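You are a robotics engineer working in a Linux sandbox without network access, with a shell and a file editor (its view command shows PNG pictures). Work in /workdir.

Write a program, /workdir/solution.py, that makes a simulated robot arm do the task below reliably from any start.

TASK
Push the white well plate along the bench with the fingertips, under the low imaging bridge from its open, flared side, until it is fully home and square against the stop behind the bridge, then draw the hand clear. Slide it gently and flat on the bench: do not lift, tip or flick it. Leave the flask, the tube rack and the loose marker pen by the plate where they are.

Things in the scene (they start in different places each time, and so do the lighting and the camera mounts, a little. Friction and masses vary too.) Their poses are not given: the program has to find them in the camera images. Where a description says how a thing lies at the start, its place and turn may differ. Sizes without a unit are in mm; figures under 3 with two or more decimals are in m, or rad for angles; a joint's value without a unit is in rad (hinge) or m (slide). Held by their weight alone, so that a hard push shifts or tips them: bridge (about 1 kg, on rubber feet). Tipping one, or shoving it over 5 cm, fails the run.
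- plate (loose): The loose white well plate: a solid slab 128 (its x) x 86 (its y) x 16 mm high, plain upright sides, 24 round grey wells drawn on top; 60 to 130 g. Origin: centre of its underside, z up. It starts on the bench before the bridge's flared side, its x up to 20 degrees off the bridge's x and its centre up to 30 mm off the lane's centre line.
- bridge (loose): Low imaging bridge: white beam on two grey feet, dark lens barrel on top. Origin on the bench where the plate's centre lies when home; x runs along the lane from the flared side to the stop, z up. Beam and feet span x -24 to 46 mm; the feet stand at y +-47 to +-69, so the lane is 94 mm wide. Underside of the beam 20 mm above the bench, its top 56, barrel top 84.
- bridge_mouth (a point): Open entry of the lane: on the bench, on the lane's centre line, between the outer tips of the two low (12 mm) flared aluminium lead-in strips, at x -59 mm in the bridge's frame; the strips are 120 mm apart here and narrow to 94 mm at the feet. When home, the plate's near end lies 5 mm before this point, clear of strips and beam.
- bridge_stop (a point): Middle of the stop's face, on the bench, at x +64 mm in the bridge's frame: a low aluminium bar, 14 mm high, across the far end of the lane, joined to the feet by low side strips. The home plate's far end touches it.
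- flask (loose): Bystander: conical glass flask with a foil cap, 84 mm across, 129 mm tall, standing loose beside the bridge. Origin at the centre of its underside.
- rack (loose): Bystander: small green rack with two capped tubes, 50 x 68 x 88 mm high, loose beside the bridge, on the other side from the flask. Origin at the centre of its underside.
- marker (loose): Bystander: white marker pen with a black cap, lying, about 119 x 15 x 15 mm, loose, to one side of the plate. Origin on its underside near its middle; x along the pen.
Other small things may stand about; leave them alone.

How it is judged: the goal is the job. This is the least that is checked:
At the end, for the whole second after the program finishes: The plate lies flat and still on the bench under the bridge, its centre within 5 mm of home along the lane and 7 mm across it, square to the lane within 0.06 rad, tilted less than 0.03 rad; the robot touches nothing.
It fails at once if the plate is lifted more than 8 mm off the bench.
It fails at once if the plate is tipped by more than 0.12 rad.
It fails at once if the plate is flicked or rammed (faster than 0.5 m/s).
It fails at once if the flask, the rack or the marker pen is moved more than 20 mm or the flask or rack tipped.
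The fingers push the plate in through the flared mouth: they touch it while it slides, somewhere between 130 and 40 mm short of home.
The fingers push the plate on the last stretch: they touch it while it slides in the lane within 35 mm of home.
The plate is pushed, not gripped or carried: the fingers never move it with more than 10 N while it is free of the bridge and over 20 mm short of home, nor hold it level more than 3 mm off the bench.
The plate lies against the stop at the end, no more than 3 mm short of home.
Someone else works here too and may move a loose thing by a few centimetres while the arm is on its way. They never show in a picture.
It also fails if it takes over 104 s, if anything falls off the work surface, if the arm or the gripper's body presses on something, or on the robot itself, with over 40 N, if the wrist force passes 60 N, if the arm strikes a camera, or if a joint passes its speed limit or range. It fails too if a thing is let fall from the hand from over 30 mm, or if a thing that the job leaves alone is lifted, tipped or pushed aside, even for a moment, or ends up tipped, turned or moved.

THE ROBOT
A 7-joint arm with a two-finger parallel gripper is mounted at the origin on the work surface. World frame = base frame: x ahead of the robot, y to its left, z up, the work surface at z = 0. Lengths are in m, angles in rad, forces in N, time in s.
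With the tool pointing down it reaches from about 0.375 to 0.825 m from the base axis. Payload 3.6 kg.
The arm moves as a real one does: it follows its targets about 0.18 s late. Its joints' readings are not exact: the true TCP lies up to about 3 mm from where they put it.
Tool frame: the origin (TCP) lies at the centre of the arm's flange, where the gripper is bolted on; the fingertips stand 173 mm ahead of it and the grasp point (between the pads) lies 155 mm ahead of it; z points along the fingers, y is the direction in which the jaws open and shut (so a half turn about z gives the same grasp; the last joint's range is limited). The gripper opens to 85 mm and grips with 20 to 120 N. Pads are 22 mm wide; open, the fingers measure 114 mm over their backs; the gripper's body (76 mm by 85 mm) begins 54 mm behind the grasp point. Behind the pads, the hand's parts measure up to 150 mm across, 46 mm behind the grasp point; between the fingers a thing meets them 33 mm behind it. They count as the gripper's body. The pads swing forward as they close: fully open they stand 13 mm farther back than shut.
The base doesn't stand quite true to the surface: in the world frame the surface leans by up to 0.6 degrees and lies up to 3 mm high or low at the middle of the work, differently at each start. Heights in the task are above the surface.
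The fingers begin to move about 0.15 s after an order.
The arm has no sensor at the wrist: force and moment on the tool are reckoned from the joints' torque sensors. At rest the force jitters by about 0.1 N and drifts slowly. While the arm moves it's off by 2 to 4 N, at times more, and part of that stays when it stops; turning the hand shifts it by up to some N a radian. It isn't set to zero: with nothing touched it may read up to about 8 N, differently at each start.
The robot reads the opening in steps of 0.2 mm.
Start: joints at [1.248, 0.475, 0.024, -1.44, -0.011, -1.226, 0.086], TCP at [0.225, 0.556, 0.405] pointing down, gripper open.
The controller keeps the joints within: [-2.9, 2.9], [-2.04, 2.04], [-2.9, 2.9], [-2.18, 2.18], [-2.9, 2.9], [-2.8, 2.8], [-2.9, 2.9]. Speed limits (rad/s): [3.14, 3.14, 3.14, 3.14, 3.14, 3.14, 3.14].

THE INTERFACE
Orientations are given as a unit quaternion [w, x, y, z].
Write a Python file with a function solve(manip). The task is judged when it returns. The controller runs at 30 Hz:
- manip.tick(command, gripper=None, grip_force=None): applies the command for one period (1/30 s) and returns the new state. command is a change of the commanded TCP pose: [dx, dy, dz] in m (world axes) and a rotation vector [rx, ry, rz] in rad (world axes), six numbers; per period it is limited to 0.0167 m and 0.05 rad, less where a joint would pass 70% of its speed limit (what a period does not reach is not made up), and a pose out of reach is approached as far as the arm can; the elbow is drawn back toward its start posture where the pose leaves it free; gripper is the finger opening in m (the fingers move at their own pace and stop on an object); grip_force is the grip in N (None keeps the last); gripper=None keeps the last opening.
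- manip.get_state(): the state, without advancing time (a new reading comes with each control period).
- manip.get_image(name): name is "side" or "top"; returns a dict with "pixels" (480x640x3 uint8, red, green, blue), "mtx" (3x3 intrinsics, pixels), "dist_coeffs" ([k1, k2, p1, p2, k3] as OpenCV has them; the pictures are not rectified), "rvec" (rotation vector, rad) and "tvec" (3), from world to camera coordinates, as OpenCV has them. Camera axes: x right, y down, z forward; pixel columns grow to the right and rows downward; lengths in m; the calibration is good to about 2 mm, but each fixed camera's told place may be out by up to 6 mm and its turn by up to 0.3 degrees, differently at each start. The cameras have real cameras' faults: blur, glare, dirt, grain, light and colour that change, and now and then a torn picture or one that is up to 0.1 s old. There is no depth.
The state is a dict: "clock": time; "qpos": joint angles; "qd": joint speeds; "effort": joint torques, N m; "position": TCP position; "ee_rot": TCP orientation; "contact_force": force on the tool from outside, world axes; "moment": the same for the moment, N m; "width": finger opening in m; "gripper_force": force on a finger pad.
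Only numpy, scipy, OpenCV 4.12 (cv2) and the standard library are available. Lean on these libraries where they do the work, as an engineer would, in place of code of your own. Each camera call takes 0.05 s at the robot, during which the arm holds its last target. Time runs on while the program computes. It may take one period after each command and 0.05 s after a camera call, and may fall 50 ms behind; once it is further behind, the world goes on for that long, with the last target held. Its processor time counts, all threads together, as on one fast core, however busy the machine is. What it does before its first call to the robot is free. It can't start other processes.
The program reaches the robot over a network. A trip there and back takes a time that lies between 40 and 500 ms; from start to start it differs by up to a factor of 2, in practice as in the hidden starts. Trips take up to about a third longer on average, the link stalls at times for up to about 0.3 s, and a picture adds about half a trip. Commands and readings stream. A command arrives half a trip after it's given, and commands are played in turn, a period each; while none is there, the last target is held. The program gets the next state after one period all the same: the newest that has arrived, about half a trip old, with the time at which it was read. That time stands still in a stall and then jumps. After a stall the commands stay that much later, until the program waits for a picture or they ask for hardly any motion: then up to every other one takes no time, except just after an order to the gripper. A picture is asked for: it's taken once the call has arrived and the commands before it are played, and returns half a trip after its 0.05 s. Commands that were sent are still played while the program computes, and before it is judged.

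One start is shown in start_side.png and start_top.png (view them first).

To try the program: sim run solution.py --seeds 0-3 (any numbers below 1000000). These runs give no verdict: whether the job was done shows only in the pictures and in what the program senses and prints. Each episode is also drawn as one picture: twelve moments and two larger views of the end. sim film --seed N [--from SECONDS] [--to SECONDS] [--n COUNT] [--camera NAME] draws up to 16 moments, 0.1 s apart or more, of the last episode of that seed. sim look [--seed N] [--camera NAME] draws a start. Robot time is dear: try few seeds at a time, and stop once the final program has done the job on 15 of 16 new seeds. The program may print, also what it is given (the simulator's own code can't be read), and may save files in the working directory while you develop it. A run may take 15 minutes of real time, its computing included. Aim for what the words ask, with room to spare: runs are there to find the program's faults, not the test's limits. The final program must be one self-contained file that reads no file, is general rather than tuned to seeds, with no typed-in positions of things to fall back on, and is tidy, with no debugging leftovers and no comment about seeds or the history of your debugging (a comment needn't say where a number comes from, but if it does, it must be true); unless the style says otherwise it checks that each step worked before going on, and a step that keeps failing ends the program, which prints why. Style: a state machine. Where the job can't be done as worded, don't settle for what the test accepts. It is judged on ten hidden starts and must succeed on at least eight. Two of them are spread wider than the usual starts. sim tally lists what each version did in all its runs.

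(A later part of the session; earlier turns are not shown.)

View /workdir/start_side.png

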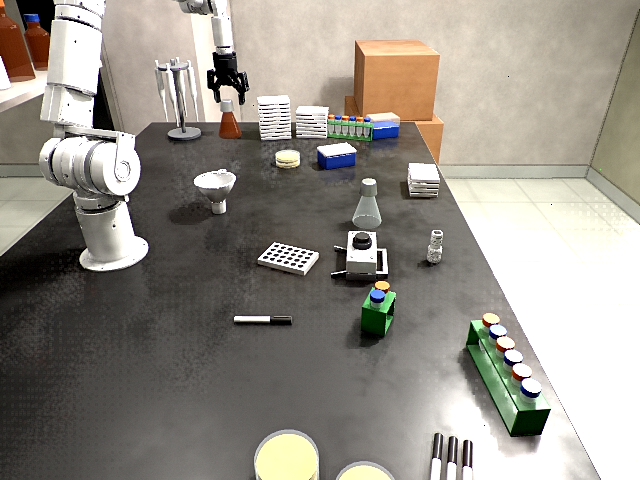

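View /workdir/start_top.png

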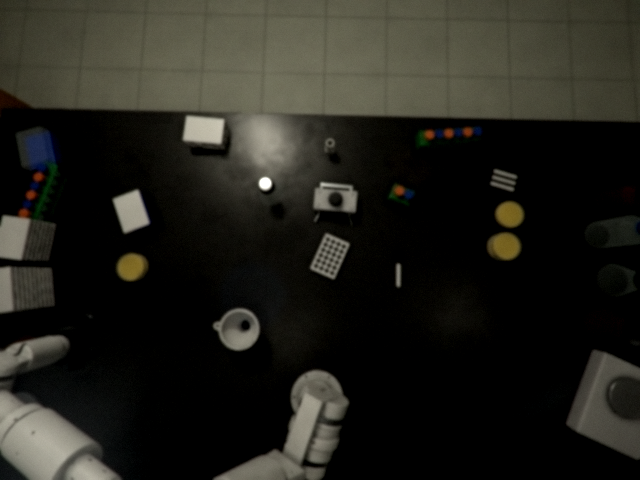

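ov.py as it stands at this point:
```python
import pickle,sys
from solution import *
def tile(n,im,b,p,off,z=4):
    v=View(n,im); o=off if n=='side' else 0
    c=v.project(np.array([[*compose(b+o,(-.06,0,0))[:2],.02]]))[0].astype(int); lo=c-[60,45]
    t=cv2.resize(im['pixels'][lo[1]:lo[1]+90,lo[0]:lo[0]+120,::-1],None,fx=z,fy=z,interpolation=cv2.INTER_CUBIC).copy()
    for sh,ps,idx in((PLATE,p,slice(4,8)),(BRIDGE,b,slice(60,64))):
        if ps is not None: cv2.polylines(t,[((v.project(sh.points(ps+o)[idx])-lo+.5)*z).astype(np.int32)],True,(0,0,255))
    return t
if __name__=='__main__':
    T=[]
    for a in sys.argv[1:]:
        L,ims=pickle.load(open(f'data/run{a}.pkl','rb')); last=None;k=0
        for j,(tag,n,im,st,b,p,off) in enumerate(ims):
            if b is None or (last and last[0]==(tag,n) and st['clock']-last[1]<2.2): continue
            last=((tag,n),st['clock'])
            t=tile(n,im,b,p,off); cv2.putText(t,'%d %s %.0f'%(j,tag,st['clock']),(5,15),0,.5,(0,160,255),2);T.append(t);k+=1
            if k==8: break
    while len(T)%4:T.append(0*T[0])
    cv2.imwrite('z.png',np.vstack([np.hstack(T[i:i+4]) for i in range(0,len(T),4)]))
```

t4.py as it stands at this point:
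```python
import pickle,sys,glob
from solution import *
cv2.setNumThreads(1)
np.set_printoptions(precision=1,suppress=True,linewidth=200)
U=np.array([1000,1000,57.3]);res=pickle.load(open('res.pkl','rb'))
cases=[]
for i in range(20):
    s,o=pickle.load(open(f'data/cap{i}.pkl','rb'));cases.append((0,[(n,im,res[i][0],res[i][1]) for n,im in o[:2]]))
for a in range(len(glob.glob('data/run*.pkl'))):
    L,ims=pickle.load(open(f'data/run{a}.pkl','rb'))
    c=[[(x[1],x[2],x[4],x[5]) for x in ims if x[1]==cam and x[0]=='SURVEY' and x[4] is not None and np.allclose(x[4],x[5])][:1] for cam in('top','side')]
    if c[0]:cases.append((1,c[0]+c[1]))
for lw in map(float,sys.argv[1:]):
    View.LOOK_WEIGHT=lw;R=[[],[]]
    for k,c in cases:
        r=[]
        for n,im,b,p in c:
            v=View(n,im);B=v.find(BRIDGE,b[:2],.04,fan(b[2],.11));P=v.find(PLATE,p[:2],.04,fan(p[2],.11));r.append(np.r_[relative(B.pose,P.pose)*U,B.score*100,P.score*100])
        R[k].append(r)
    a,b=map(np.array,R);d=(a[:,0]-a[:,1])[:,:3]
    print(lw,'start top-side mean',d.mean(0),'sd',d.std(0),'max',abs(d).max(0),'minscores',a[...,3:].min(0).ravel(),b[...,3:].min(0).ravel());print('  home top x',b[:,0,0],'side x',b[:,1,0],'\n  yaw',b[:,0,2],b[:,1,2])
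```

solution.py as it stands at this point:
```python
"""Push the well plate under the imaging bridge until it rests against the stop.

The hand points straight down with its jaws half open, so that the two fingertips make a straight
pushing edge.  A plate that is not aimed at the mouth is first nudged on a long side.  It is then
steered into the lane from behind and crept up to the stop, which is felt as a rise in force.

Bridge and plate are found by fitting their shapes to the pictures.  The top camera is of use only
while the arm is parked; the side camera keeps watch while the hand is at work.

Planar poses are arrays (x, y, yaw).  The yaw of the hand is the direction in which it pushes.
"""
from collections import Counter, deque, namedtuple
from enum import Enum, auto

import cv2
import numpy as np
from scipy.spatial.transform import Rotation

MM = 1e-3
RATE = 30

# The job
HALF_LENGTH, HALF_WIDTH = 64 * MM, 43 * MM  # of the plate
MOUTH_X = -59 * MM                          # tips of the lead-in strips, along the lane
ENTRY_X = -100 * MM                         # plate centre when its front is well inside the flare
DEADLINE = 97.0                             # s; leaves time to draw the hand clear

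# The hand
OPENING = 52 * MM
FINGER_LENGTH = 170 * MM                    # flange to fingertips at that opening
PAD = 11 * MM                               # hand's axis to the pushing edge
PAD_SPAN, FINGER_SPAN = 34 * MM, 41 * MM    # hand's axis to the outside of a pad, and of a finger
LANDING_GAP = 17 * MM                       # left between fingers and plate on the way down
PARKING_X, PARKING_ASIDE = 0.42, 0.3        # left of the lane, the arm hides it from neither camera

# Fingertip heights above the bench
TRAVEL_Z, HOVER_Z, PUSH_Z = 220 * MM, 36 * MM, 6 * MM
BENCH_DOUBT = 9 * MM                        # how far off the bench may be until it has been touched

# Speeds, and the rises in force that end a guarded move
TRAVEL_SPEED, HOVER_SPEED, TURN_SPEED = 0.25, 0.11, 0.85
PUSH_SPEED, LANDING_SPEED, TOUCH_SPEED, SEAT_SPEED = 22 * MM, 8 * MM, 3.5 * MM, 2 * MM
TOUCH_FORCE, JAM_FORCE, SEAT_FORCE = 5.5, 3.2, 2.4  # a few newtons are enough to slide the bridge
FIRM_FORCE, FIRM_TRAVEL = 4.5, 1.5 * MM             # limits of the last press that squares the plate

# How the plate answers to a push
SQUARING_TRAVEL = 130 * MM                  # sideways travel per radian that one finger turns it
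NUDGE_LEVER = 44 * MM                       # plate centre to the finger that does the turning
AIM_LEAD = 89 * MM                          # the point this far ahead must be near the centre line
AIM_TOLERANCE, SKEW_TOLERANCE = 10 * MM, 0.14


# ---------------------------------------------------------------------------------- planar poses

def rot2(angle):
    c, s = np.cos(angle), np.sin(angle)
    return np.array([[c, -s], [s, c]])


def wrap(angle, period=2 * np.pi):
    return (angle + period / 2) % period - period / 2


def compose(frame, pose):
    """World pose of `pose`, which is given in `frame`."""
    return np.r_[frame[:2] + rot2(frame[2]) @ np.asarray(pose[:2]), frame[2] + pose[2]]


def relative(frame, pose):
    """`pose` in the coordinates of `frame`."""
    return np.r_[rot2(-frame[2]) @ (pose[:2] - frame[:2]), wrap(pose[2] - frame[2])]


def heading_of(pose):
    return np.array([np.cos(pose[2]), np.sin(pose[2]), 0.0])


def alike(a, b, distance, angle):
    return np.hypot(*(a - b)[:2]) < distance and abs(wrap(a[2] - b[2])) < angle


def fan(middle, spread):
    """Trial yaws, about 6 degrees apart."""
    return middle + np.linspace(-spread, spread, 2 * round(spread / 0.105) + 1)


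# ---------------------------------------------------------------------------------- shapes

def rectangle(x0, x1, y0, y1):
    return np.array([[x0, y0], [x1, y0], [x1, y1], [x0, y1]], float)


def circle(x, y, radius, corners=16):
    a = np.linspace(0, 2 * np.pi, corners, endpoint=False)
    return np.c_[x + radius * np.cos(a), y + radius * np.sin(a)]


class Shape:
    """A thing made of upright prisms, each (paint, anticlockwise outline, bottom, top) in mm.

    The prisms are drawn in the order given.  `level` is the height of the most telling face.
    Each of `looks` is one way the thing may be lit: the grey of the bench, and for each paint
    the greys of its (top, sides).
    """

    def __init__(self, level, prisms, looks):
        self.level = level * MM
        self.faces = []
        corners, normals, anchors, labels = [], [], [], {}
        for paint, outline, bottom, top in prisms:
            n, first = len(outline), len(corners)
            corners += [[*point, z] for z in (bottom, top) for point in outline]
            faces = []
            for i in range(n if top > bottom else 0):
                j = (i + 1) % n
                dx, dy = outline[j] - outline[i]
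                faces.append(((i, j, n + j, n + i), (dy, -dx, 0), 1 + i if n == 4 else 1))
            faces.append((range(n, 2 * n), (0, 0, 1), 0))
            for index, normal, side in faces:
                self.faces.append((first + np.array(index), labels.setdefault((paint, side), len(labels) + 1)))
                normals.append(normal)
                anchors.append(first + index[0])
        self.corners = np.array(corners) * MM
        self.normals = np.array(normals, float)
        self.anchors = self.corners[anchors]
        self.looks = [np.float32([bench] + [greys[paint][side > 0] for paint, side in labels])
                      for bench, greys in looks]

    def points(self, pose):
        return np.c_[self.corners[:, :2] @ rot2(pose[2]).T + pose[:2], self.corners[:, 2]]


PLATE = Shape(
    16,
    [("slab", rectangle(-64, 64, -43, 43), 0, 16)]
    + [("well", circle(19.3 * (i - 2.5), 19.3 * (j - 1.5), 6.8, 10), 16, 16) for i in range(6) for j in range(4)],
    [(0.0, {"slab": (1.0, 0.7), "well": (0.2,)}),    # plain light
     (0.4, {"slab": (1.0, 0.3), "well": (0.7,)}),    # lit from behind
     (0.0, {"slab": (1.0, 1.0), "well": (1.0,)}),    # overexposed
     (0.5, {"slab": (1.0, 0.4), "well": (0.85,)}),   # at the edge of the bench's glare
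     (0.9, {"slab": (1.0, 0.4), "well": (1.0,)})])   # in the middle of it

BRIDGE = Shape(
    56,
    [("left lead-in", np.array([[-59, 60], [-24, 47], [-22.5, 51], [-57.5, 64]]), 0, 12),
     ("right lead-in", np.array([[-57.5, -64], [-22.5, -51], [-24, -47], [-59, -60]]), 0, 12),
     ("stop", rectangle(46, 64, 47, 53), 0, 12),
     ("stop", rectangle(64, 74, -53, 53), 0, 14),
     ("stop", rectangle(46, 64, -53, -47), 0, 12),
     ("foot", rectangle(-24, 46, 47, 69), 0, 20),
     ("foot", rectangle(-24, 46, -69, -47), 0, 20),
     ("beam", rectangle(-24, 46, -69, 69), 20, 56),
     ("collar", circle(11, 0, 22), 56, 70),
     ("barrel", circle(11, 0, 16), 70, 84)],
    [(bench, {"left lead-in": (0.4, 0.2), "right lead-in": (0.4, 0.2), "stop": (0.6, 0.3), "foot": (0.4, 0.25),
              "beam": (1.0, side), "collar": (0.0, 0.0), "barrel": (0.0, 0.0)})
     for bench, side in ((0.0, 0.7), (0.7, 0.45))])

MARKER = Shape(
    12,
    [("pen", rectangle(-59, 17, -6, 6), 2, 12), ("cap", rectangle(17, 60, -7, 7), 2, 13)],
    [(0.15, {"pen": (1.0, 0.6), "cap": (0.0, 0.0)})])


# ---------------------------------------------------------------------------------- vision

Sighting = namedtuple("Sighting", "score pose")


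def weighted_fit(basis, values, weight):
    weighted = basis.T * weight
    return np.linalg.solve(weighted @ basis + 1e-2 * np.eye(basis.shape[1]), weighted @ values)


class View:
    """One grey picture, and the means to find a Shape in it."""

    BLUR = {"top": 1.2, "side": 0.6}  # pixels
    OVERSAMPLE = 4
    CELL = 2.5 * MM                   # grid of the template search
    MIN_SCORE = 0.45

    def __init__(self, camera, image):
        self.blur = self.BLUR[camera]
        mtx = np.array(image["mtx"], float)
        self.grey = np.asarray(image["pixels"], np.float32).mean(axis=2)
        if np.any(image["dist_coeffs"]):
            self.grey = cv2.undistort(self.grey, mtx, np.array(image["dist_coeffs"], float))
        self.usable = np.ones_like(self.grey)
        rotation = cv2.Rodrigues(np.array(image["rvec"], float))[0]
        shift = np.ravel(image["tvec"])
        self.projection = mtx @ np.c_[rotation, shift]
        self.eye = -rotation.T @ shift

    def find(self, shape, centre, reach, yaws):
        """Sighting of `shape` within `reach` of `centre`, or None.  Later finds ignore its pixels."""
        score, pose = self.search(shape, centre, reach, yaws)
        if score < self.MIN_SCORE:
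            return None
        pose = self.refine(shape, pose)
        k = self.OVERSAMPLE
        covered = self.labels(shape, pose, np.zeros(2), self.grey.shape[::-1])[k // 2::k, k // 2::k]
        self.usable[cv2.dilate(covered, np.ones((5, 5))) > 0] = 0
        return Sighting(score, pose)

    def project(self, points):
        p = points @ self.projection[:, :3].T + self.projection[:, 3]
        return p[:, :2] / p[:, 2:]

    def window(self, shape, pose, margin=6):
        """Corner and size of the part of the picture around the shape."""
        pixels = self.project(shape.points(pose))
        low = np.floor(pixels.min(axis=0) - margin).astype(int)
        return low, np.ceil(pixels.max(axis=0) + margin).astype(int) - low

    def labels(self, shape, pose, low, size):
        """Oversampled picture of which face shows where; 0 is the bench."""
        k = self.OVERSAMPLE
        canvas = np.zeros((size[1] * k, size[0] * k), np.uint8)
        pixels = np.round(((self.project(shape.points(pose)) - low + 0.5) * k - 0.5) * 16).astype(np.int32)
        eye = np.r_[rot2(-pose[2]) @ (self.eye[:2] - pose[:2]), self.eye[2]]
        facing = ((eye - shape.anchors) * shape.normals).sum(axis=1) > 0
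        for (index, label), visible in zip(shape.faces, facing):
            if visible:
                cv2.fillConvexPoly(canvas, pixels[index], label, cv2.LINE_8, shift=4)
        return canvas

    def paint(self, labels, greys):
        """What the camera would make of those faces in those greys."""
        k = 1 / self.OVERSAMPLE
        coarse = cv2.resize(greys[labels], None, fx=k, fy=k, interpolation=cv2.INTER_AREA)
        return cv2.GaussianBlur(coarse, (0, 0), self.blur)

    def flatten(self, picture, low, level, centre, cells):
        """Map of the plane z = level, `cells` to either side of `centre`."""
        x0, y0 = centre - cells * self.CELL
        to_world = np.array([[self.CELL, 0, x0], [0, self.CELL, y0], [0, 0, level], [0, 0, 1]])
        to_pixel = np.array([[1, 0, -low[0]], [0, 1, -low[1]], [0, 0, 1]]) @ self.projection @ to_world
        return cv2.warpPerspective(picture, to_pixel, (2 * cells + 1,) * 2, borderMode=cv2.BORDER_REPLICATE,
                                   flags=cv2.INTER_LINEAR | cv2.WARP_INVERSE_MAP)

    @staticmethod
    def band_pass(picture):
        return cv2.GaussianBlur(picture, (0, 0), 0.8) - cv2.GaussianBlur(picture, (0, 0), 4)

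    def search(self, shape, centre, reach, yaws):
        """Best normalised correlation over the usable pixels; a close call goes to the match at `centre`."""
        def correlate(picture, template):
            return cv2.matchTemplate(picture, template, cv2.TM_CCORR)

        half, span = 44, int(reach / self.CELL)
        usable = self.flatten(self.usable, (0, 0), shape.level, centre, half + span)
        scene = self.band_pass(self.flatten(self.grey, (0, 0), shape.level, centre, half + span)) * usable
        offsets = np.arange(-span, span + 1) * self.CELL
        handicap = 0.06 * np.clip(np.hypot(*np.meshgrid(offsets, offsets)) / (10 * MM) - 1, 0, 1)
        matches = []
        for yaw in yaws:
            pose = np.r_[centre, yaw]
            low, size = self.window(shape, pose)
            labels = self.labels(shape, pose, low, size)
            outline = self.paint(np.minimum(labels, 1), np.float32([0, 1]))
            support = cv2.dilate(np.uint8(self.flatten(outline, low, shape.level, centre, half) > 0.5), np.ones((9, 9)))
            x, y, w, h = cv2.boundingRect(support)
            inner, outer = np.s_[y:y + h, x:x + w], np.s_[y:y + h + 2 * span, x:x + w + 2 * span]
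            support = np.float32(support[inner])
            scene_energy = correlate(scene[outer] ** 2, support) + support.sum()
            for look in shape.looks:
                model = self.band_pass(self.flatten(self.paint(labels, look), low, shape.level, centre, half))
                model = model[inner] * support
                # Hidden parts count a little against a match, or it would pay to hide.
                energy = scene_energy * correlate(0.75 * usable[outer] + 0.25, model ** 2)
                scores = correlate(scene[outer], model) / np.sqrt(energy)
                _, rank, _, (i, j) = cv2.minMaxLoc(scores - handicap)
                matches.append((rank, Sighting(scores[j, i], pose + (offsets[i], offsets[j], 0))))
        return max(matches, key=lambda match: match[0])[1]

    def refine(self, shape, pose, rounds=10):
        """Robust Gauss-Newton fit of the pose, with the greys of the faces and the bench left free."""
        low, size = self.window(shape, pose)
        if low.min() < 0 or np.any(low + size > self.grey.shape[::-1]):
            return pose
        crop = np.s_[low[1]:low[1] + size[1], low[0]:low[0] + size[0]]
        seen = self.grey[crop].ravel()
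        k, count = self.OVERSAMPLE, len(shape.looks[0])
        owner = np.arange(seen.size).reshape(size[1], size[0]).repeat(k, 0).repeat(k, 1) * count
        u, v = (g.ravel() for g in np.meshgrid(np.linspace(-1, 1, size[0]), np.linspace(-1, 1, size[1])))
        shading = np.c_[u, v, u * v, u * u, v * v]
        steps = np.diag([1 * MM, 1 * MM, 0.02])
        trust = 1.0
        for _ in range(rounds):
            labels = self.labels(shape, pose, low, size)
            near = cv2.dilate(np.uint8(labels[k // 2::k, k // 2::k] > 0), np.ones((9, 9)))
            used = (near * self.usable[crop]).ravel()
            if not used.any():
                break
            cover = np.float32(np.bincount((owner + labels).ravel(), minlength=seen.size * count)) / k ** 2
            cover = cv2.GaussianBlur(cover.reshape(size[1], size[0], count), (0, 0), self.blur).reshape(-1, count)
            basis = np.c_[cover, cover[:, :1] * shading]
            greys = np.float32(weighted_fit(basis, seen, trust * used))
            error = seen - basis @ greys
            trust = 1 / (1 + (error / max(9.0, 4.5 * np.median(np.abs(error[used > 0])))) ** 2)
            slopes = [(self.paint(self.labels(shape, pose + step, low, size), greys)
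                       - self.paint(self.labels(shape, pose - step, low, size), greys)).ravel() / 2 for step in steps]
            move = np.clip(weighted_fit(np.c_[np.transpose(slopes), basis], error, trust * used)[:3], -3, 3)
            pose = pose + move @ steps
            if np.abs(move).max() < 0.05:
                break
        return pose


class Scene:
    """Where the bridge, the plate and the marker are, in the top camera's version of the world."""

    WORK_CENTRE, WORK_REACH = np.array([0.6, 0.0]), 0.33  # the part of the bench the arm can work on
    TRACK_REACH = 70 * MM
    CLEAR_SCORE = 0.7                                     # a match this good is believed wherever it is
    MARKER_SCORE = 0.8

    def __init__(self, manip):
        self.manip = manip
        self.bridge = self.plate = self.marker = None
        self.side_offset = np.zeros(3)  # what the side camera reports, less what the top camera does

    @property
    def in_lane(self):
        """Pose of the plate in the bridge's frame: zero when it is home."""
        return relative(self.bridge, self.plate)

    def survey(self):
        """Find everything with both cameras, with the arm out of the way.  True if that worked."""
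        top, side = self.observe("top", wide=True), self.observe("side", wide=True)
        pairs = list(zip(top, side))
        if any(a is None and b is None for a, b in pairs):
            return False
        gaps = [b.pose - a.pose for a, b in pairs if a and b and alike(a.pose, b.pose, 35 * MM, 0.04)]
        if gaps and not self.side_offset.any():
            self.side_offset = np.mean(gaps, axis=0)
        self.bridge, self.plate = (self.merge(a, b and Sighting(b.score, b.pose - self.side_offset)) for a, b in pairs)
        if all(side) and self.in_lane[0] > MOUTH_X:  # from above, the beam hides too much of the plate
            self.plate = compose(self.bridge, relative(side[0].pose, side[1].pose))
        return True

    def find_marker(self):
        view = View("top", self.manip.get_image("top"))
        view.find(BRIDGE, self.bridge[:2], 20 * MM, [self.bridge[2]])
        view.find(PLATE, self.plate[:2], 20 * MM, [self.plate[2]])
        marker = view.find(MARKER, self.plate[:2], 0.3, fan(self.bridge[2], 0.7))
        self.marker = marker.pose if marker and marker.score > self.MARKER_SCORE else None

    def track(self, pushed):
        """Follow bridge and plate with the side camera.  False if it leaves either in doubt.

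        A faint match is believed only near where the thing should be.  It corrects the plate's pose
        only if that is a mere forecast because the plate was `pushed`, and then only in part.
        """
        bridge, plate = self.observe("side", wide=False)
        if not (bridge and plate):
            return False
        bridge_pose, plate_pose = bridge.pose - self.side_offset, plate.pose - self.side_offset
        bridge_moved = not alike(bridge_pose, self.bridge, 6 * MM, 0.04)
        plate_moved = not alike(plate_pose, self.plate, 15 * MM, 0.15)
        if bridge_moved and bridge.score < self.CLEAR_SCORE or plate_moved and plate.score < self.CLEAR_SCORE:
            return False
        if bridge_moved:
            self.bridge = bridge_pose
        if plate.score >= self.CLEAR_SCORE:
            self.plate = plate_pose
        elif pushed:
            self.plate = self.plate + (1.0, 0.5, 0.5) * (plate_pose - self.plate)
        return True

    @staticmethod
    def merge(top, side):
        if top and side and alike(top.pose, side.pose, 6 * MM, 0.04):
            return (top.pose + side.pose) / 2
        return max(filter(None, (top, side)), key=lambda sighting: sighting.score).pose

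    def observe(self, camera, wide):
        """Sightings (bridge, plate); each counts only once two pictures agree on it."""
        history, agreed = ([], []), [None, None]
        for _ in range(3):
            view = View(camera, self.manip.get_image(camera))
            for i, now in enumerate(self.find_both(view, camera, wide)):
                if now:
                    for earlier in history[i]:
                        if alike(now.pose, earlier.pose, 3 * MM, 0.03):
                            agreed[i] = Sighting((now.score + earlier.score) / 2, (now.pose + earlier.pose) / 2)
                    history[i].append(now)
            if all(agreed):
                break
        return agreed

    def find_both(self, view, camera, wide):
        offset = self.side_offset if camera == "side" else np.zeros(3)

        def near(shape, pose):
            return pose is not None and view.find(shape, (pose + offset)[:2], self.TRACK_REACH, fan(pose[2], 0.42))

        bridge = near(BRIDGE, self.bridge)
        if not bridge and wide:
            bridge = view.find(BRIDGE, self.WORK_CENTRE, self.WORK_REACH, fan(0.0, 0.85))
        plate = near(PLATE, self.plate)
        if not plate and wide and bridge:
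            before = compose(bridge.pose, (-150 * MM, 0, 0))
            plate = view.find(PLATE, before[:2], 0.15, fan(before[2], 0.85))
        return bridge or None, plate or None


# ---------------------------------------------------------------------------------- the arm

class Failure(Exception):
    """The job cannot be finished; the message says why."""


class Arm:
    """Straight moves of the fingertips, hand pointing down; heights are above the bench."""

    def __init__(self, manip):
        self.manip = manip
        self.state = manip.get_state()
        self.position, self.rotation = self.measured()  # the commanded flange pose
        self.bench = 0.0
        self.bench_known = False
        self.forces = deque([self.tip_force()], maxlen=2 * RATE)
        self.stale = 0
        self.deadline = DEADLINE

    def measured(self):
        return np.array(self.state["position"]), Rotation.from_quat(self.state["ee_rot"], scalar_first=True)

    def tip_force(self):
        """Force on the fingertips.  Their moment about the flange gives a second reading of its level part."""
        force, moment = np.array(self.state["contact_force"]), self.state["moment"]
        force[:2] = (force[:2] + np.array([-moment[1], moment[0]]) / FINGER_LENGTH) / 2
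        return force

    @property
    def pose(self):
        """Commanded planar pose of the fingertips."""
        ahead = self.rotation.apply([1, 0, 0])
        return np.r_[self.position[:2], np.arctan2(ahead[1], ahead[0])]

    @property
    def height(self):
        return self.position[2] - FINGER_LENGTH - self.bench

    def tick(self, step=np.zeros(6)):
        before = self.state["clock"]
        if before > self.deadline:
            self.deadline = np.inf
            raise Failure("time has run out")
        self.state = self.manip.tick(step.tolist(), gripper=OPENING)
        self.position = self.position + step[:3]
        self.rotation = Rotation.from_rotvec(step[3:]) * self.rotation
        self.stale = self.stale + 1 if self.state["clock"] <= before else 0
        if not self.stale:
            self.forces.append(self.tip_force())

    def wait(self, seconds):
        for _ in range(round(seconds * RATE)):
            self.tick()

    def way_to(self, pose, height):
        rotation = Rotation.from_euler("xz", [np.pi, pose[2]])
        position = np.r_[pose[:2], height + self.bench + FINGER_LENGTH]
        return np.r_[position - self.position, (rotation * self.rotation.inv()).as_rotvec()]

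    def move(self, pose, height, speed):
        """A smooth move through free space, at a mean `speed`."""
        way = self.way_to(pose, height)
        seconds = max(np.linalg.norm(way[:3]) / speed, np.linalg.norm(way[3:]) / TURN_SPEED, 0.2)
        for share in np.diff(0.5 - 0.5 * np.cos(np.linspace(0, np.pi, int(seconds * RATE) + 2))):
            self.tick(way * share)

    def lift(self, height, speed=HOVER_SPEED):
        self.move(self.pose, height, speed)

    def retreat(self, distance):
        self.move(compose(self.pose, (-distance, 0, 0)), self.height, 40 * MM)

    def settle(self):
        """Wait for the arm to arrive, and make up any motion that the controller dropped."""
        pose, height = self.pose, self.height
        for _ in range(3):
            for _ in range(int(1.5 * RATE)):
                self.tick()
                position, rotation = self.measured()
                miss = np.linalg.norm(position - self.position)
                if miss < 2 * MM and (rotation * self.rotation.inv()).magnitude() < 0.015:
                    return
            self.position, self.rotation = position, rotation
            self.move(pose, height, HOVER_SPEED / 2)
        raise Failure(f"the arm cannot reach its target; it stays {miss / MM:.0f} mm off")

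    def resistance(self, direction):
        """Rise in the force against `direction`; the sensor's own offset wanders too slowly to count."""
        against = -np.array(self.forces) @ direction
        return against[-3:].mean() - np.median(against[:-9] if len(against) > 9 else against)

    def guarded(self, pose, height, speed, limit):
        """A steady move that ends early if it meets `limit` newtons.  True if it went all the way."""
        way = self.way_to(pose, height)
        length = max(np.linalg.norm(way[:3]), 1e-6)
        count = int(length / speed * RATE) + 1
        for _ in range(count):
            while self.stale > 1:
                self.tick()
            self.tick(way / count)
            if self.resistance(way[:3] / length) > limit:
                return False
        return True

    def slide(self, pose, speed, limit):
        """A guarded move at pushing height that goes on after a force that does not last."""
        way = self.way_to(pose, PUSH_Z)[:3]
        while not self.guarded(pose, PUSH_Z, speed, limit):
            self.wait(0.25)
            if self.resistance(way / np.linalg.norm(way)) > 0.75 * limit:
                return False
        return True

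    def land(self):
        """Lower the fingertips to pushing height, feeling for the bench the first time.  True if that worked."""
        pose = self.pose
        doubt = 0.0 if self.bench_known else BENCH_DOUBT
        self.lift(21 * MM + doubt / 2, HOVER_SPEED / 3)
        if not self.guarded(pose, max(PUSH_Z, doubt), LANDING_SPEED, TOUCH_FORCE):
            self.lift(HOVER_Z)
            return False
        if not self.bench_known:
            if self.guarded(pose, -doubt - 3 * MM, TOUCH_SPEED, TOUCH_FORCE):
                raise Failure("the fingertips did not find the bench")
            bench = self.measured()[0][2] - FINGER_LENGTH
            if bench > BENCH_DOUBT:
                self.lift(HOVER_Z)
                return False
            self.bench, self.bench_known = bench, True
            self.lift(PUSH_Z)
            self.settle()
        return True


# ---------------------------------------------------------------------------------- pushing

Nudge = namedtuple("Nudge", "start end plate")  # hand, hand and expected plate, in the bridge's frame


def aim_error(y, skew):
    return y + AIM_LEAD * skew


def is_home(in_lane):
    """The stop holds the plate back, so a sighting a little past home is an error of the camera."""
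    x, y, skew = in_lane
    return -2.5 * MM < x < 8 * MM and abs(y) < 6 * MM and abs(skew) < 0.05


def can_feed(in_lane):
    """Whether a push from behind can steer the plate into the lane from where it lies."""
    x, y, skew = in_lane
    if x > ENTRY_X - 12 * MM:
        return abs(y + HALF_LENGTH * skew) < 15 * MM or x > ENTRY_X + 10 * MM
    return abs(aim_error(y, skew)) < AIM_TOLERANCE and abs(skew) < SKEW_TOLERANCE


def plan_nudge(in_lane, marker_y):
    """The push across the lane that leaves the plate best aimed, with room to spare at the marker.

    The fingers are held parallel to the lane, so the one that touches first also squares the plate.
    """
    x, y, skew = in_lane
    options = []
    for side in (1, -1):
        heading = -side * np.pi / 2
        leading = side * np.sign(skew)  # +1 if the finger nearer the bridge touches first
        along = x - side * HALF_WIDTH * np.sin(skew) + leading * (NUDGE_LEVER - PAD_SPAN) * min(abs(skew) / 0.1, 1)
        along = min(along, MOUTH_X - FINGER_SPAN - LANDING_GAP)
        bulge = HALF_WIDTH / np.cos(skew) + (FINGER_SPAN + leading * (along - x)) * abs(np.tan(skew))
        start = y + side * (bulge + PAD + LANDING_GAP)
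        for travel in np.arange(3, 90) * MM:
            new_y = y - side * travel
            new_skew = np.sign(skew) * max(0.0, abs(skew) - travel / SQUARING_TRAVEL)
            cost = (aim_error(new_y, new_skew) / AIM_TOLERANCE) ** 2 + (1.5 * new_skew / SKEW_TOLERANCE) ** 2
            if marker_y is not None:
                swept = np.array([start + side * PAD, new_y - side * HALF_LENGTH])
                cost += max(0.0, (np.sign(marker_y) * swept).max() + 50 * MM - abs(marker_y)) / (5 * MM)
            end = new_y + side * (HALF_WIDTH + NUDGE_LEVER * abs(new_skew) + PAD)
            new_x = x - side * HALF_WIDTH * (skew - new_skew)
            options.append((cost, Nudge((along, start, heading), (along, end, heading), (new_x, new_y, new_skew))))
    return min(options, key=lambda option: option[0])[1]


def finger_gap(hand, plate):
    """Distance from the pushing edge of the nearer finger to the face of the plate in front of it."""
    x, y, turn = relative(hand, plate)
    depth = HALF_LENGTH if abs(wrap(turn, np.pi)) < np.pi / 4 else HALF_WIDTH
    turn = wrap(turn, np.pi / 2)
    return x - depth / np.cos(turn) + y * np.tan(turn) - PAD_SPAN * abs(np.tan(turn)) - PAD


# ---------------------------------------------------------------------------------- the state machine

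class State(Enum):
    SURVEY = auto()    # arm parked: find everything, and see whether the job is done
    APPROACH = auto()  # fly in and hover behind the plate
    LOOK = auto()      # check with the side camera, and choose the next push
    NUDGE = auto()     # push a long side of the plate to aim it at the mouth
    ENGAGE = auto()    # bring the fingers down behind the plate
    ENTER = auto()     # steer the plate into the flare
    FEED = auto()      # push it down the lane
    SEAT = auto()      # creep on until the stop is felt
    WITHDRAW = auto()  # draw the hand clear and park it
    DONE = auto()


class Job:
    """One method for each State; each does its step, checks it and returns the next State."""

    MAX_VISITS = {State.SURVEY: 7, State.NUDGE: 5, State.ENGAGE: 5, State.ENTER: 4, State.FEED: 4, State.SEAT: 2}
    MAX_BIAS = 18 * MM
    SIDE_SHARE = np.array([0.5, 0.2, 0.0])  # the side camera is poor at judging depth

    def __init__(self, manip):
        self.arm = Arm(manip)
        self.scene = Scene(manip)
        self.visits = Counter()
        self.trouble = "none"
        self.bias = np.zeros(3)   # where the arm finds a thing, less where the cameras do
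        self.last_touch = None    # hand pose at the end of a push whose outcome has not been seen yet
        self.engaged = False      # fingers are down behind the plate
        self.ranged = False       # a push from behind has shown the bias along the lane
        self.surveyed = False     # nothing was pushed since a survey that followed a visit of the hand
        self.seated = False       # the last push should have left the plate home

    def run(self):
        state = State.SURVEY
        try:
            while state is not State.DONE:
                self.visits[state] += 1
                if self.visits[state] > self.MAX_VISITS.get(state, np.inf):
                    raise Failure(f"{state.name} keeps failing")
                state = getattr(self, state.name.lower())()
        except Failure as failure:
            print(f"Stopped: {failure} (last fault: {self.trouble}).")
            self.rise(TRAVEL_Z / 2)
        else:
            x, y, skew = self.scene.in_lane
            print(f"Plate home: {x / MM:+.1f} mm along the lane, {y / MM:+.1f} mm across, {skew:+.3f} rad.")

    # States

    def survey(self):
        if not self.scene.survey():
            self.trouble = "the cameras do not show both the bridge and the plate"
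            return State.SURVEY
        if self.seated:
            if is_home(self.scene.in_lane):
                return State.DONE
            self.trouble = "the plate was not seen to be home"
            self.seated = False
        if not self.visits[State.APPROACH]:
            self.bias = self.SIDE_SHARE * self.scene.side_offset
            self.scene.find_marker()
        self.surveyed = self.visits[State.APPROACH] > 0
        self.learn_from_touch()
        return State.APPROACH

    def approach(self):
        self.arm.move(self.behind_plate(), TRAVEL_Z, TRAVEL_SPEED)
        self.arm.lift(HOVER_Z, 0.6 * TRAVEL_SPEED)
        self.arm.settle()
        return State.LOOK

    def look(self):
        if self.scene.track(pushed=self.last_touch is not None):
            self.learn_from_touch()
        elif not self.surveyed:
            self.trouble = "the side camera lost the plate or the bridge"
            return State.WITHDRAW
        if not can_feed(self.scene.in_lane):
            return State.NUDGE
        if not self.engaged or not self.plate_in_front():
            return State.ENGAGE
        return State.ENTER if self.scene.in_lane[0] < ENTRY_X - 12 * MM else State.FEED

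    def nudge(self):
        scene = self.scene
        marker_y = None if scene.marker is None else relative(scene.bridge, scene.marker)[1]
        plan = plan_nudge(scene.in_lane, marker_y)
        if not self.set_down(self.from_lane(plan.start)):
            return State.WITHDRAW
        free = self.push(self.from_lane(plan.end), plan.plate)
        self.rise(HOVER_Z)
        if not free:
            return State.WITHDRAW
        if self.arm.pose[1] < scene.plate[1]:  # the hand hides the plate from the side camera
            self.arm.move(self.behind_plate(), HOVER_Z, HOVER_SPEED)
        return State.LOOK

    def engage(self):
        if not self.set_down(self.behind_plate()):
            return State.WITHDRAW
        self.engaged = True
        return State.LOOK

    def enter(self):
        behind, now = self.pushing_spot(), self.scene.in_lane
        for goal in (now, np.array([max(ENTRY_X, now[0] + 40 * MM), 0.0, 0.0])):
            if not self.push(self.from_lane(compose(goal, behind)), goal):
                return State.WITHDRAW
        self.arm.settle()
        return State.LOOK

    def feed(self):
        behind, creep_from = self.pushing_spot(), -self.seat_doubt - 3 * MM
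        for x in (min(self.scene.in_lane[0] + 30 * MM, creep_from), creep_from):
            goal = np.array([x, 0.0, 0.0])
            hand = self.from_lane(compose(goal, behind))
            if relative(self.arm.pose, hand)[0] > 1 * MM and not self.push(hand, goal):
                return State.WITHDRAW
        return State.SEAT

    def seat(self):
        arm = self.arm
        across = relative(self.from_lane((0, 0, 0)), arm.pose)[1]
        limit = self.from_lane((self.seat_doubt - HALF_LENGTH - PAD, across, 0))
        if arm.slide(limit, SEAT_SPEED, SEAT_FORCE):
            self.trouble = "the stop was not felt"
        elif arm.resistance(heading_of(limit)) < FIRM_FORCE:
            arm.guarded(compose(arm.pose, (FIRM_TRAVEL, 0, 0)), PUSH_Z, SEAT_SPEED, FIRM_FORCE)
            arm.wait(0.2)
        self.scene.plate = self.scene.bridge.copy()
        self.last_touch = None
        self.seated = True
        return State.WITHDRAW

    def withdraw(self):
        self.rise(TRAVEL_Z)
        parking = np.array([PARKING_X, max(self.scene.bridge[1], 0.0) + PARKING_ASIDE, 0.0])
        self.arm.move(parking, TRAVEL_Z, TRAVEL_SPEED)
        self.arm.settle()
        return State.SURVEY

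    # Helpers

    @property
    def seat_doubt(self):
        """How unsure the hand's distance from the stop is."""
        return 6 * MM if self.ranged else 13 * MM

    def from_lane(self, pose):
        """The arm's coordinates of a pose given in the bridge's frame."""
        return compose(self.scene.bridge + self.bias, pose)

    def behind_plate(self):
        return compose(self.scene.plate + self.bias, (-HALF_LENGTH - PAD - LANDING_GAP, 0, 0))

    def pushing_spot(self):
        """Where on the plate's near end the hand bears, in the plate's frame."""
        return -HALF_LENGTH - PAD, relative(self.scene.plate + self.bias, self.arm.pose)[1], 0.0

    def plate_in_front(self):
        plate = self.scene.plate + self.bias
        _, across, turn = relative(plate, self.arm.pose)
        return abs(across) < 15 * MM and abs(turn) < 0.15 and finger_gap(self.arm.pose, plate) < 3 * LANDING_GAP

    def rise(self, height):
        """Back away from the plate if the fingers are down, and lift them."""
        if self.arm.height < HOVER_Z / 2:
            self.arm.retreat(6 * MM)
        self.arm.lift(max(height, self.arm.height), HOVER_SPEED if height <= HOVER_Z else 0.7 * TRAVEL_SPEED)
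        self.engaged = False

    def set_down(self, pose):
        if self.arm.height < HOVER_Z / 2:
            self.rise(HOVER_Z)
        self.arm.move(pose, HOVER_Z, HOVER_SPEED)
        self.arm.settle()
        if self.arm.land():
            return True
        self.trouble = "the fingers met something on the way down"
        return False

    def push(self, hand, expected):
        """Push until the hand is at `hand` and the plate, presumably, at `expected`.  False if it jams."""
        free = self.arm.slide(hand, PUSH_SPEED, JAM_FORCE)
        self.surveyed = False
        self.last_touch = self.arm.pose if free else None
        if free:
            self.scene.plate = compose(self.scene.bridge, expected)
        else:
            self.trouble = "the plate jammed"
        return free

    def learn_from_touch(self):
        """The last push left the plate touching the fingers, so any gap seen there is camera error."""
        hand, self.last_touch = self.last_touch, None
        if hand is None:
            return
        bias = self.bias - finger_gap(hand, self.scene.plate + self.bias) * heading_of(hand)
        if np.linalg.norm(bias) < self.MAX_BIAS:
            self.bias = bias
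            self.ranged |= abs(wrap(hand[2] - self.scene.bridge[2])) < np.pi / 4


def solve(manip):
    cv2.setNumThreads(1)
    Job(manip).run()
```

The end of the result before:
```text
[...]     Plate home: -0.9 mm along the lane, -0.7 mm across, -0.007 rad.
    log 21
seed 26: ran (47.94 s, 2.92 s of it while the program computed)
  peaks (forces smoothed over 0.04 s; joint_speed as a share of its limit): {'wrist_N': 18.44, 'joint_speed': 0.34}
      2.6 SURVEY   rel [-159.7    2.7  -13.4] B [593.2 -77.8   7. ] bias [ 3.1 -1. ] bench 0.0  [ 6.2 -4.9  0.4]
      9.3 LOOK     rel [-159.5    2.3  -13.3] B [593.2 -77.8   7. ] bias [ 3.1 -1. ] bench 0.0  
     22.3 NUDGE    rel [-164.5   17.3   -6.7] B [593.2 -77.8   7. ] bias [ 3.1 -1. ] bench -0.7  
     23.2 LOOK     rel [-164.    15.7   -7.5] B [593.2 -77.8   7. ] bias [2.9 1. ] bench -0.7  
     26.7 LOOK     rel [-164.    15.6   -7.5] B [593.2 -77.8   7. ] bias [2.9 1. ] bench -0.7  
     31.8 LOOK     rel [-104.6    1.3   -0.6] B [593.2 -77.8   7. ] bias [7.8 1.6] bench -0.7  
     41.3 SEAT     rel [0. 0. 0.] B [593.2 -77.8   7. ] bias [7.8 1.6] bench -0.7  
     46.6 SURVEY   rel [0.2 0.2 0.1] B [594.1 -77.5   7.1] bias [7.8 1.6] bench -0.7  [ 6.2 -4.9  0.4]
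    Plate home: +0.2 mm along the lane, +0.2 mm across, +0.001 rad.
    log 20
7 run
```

```bash
cd /workdir; cat > diff.py <<'E'
import pickle,sys,cv2,numpy as np
T=[]
for a in sys.argv[1:]:
    L,ims=pickle.load(open(f'data/run{a}.pkl','rb'));t=[x[2]['pixels'] for x in ims if x[1]=='top']
    g=[cv2.equalizeHist(cv2.cvtColor(x[100:350,170:490],cv2.COLOR_RGB2GRAY))//3+(cv2.normalize(cv2.cvtColor(x[100:350,170:490],cv2.COLOR_RGB2GRAY),None,0,168,cv2.NORM_MINMAX)) for x in(t[0],t[-1])]
    c=cv2.resize(np.dstack([g[1],g[1],g[0]]),None,fx=1.5,fy=1.5);cv2.putText(c,a,(5,20),0,.7,(0,255,255),2);T.append(c)
while len(T)%4:T.append(0*T[0])
cv2.imwrite('z.png',np.vstack([np.hstack(T[i:i+4]) for i in range(0,len(T),4)]))
E
python3 diff.py 0 1 2 3 9 10 11 12 15 16 17 18 19 20 21 22
```

View /workdir/z.png

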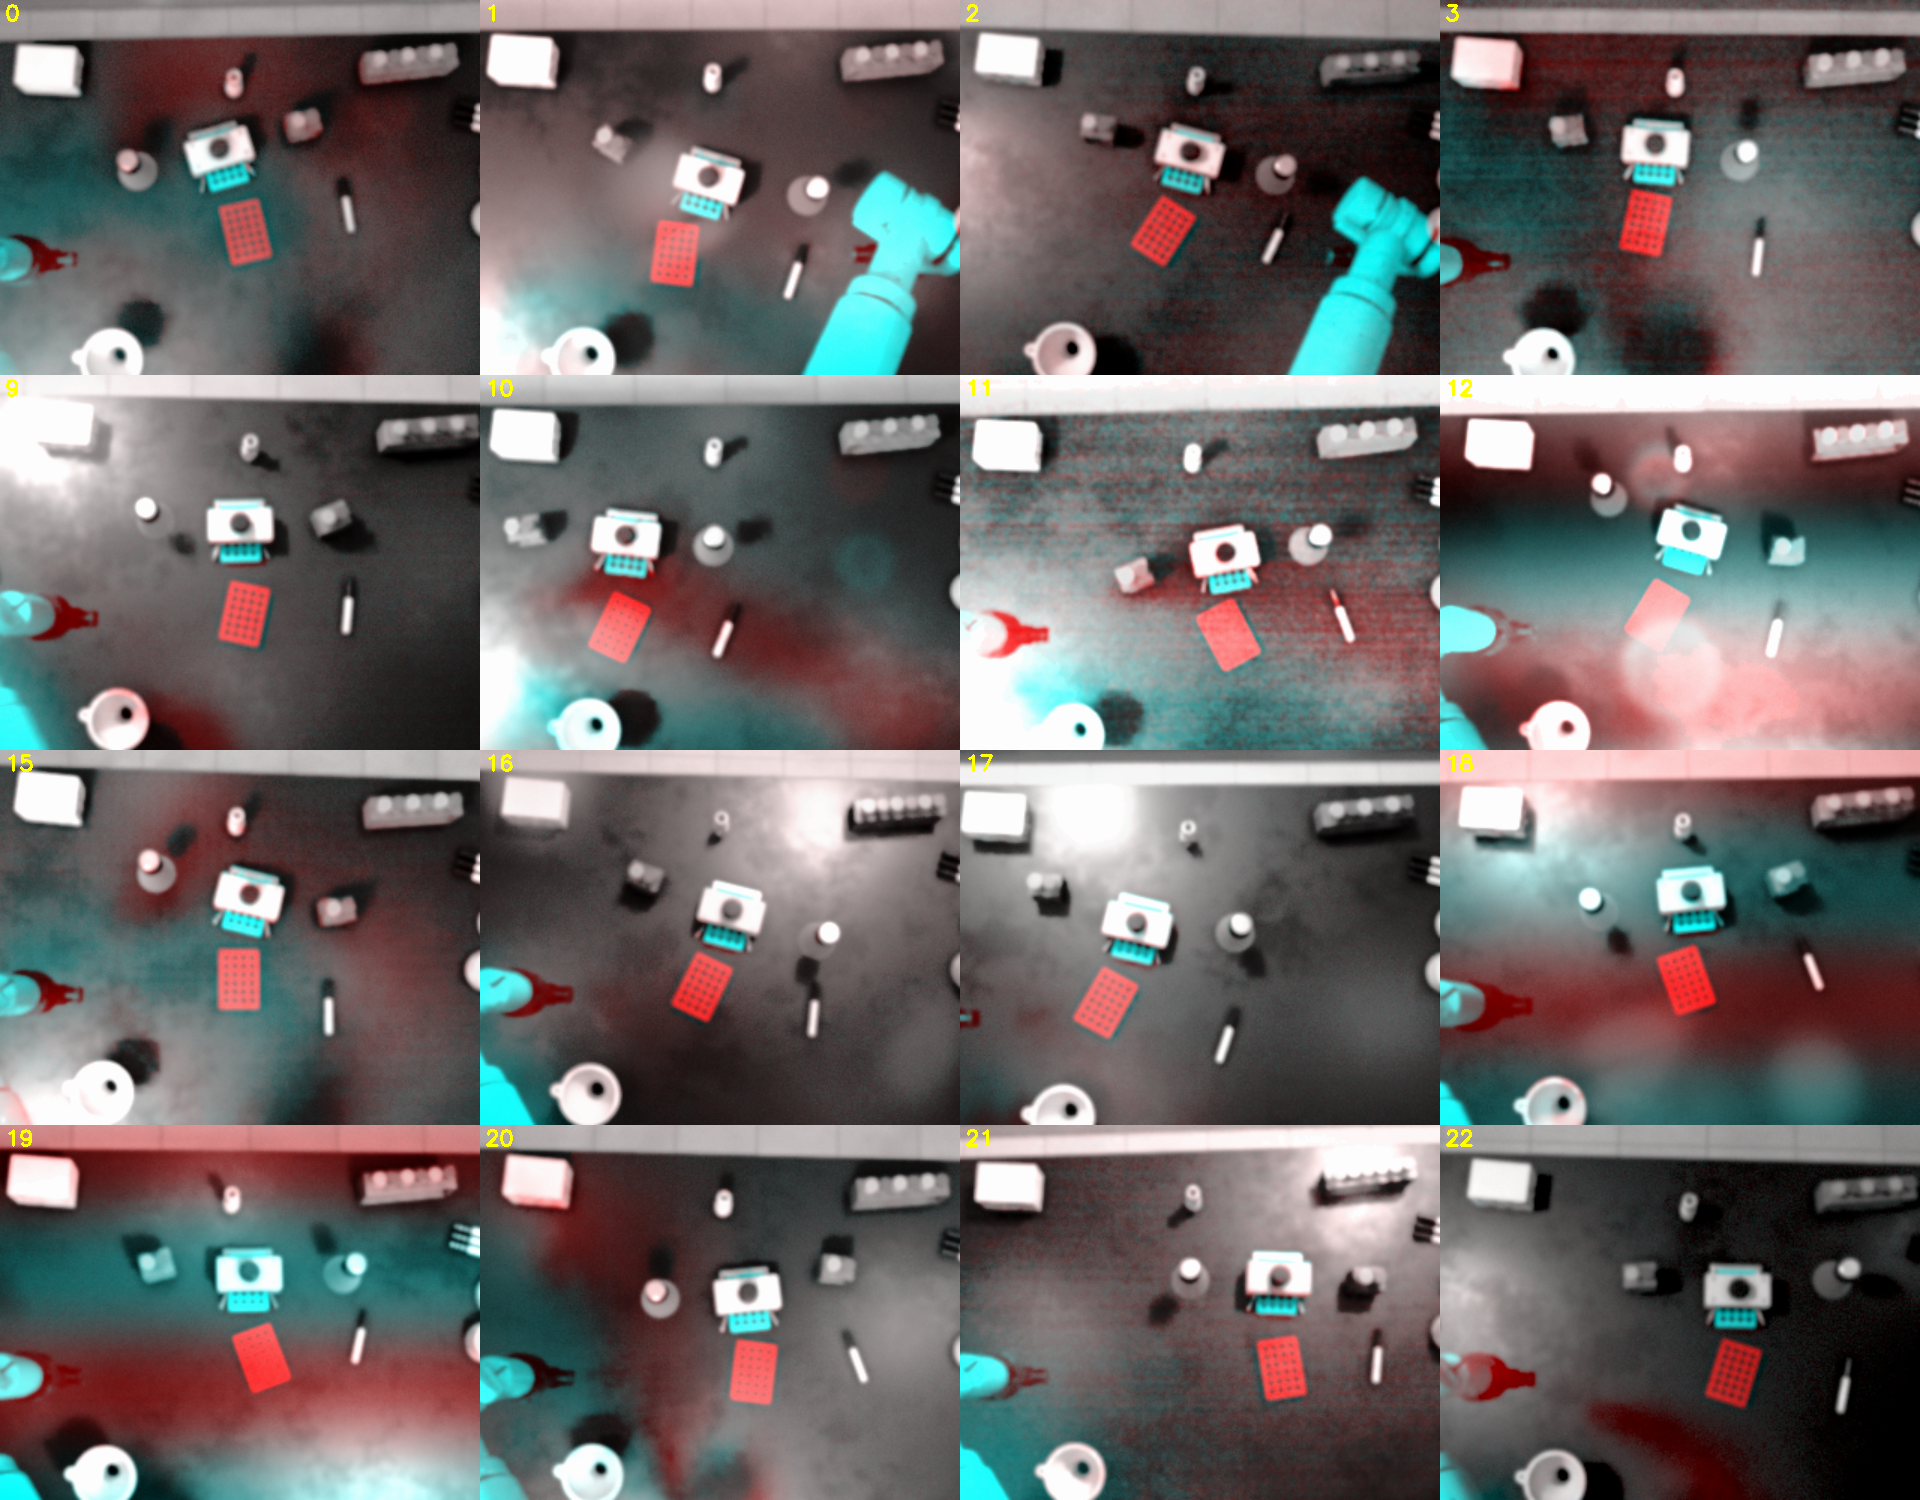

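```bash
cd /workdir; python3 - <<'E'
s=open('solution.py').read()
def rep(a,b):
    global s
    assert s.count(a)==1,a
    s=s.replace(a,b)
def between(a,b,new):
    global s
    i=s.index(a);j=s.index(b,i);s=s[:i]+new+s[j:]
rep("MOUTH_X = -59 * MM                          # tips of the lead-in strips, along the lane","MOUTH_X, MOUTH_Y = -59 * MM, 62 * MM        # tips of the lead-in strips")
rep("4.5, 1.5 * MM ","4.5, 1.0 * MM ")
rep("MAX_BIAS = 18 * MM","MAX_BIAS = 22 * MM")
between("def plan_nudge","def finger_gap",'''def mouth_clearance(in_lane):
    """Gap between the plate and the nearer tip of the lead-in strips."""
    tips = [relative(in_lane, np.array([MOUTH_X, y, 0.0])) for y in (MOUTH_Y, -MOUTH_Y)]
    return min(max(abs(x) - HALF_LENGTH, abs(y) - HALF_WIDTH) for x, y, _ in tips)


def plan_nudge(in_lane, marker_y):
    """The push across the lane that leaves the plate best aimed, clear of the strips and the marker.

    The fingers are held parallel to the lane, so the one that touches first also squares the plate.
    """
    x, y, skew = in_lane
    least_clearance = min(4 * MM, mouth_clearance(in_lane) - 1 * MM)
    options = []
    for side in (1, -1):
        heading = -side * np.pi / 2
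        leading = side * np.sign(skew)  # +1 if the finger nearer the bridge touches first
        along = x - side * HALF_WIDTH * np.sin(skew) + leading * (NUDGE_LEVER - PAD_SPAN) * min(abs(skew) / 0.1, 1)
        along = min(along, MOUTH_X - FINGER_SPAN - LANDING_GAP)
        bulge = HALF_WIDTH / np.cos(skew) + (FINGER_SPAN + leading * (along - x)) * abs(np.tan(skew))
        start = y + side * (bulge + PAD + LANDING_GAP)
        for travel in np.arange(3, 90) * MM:
            new_y = y - side * travel
            new_skew = np.sign(skew) * max(0.0, abs(skew) - travel / SQUARING_TRAVEL)
            outcome = np.array([x - side * HALF_WIDTH * (skew - new_skew), new_y, new_skew])
            if mouth_clearance(outcome) < least_clearance:
                break
            cost = (aim_error(new_y, new_skew) / AIM_TOLERANCE) ** 2 + (1.5 * new_skew / SKEW_TOLERANCE) ** 2
            if marker_y is not None:
                swept = np.array([start + side * PAD, new_y - side * HALF_LENGTH])
                cost += max(0.0, (np.sign(marker_y) * swept).max() + MARKER_BERTH - abs(marker_y)) / MM
            end = new_y + side * (HALF_WIDTH + NUDGE_LEVER * abs(new_skew) + PAD)
            options.append((cost, Nudge((along, start, heading), (along, end, heading), outcome)))
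    if not options:
        raise Failure("the plate is caught on a lead-in strip")
    return min(options, key=lambda option: option[0])[1]


''')
rep("DEADLINE =","MARKER_BERTH = 50 * MM                      # kept free beside the marker, in case it is moved\nDEADLINE =")
open('solution.py','w').write(s)
E
cat > t5.py <<'E'
import pickle,glob
from solution import *
cv2.setNumThreads(1);rng=np.random.default_rng(0)
np.set_printoptions(precision=1,suppress=True,linewidth=200);U=np.array([1000,1000,57.3])
# planner on wide starts
C=Counter()
for _ in range(400):
    p=np.array([rng.uniform(-.21,-.125),rng.uniform(-.065,.065),rng.uniform(-.55,.55)]);p0=p
    if mouth_clearance(p)<.003: continue
    n=0
    try:
        while not can_feed(p) and n<6: p=plan_nudge(p,-.23).plate;n+=1
    except Failure: n=9
    C[n]+=1
    if n>3:print(p0*U,p*U,n)
print(sorted(C.items()))
class M:
    def __init__(s,o): s.o=o;s.k=0
    def get_image(s,n): s.k+=1; return s.o[s.k%len(s.o)]
C=Counter()
for a in range(9,len(glob.glob('data/run*.pkl'))):
    L,ims=pickle.load(open(f'data/run{a}.pkl','rb'));c=[x for x in ims if x[0]=='LOOK'][:2];b,p,off=c[0][4:]
    for k in range(10):
        sc=Scene(M([x[2] for x in c]));sc.bridge,sc.plate,sc.side_offset=b.copy(),p.copy(),off
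        an=rng.uniform(0,7);d=np.r_[rng.uniform(.018,.05)*np.array([np.cos(an),np.sin(an)]),rng.uniform(-.25,.25)*(k%2)]
        if k<7: sc.plate=p+d
        else: sc.bridge=b+d
        ok=sc.track(False);good=alike(sc.plate,p,.005,.04) and alike(sc.bridge,b,.005,.04)
        r='resurvey' if not ok else 'right' if good else 'WRONG';C[r,k<7]+=1
        if r=='WRONG':print(a,k,d*U,(sc.plate-p)*U,(sc.bridge-b)*U)
print(C)
E
OMP_NUM_THREADS=1 python3 t5.py
```

```text
[-135.6   57.4  -15. ] [-124.3    0.4   -0. ] 4
[-140.8  -53.3   26. ] [-124.6   -0.3    0. ] 5
[(0, 12), (1, 271), (2, 103), (3, 1), (4, 1), (5, 1)]
Counter({('right', True): 90, ('right', False): 32, ('resurvey', False): 10, ('resurvey', True): 8})
```

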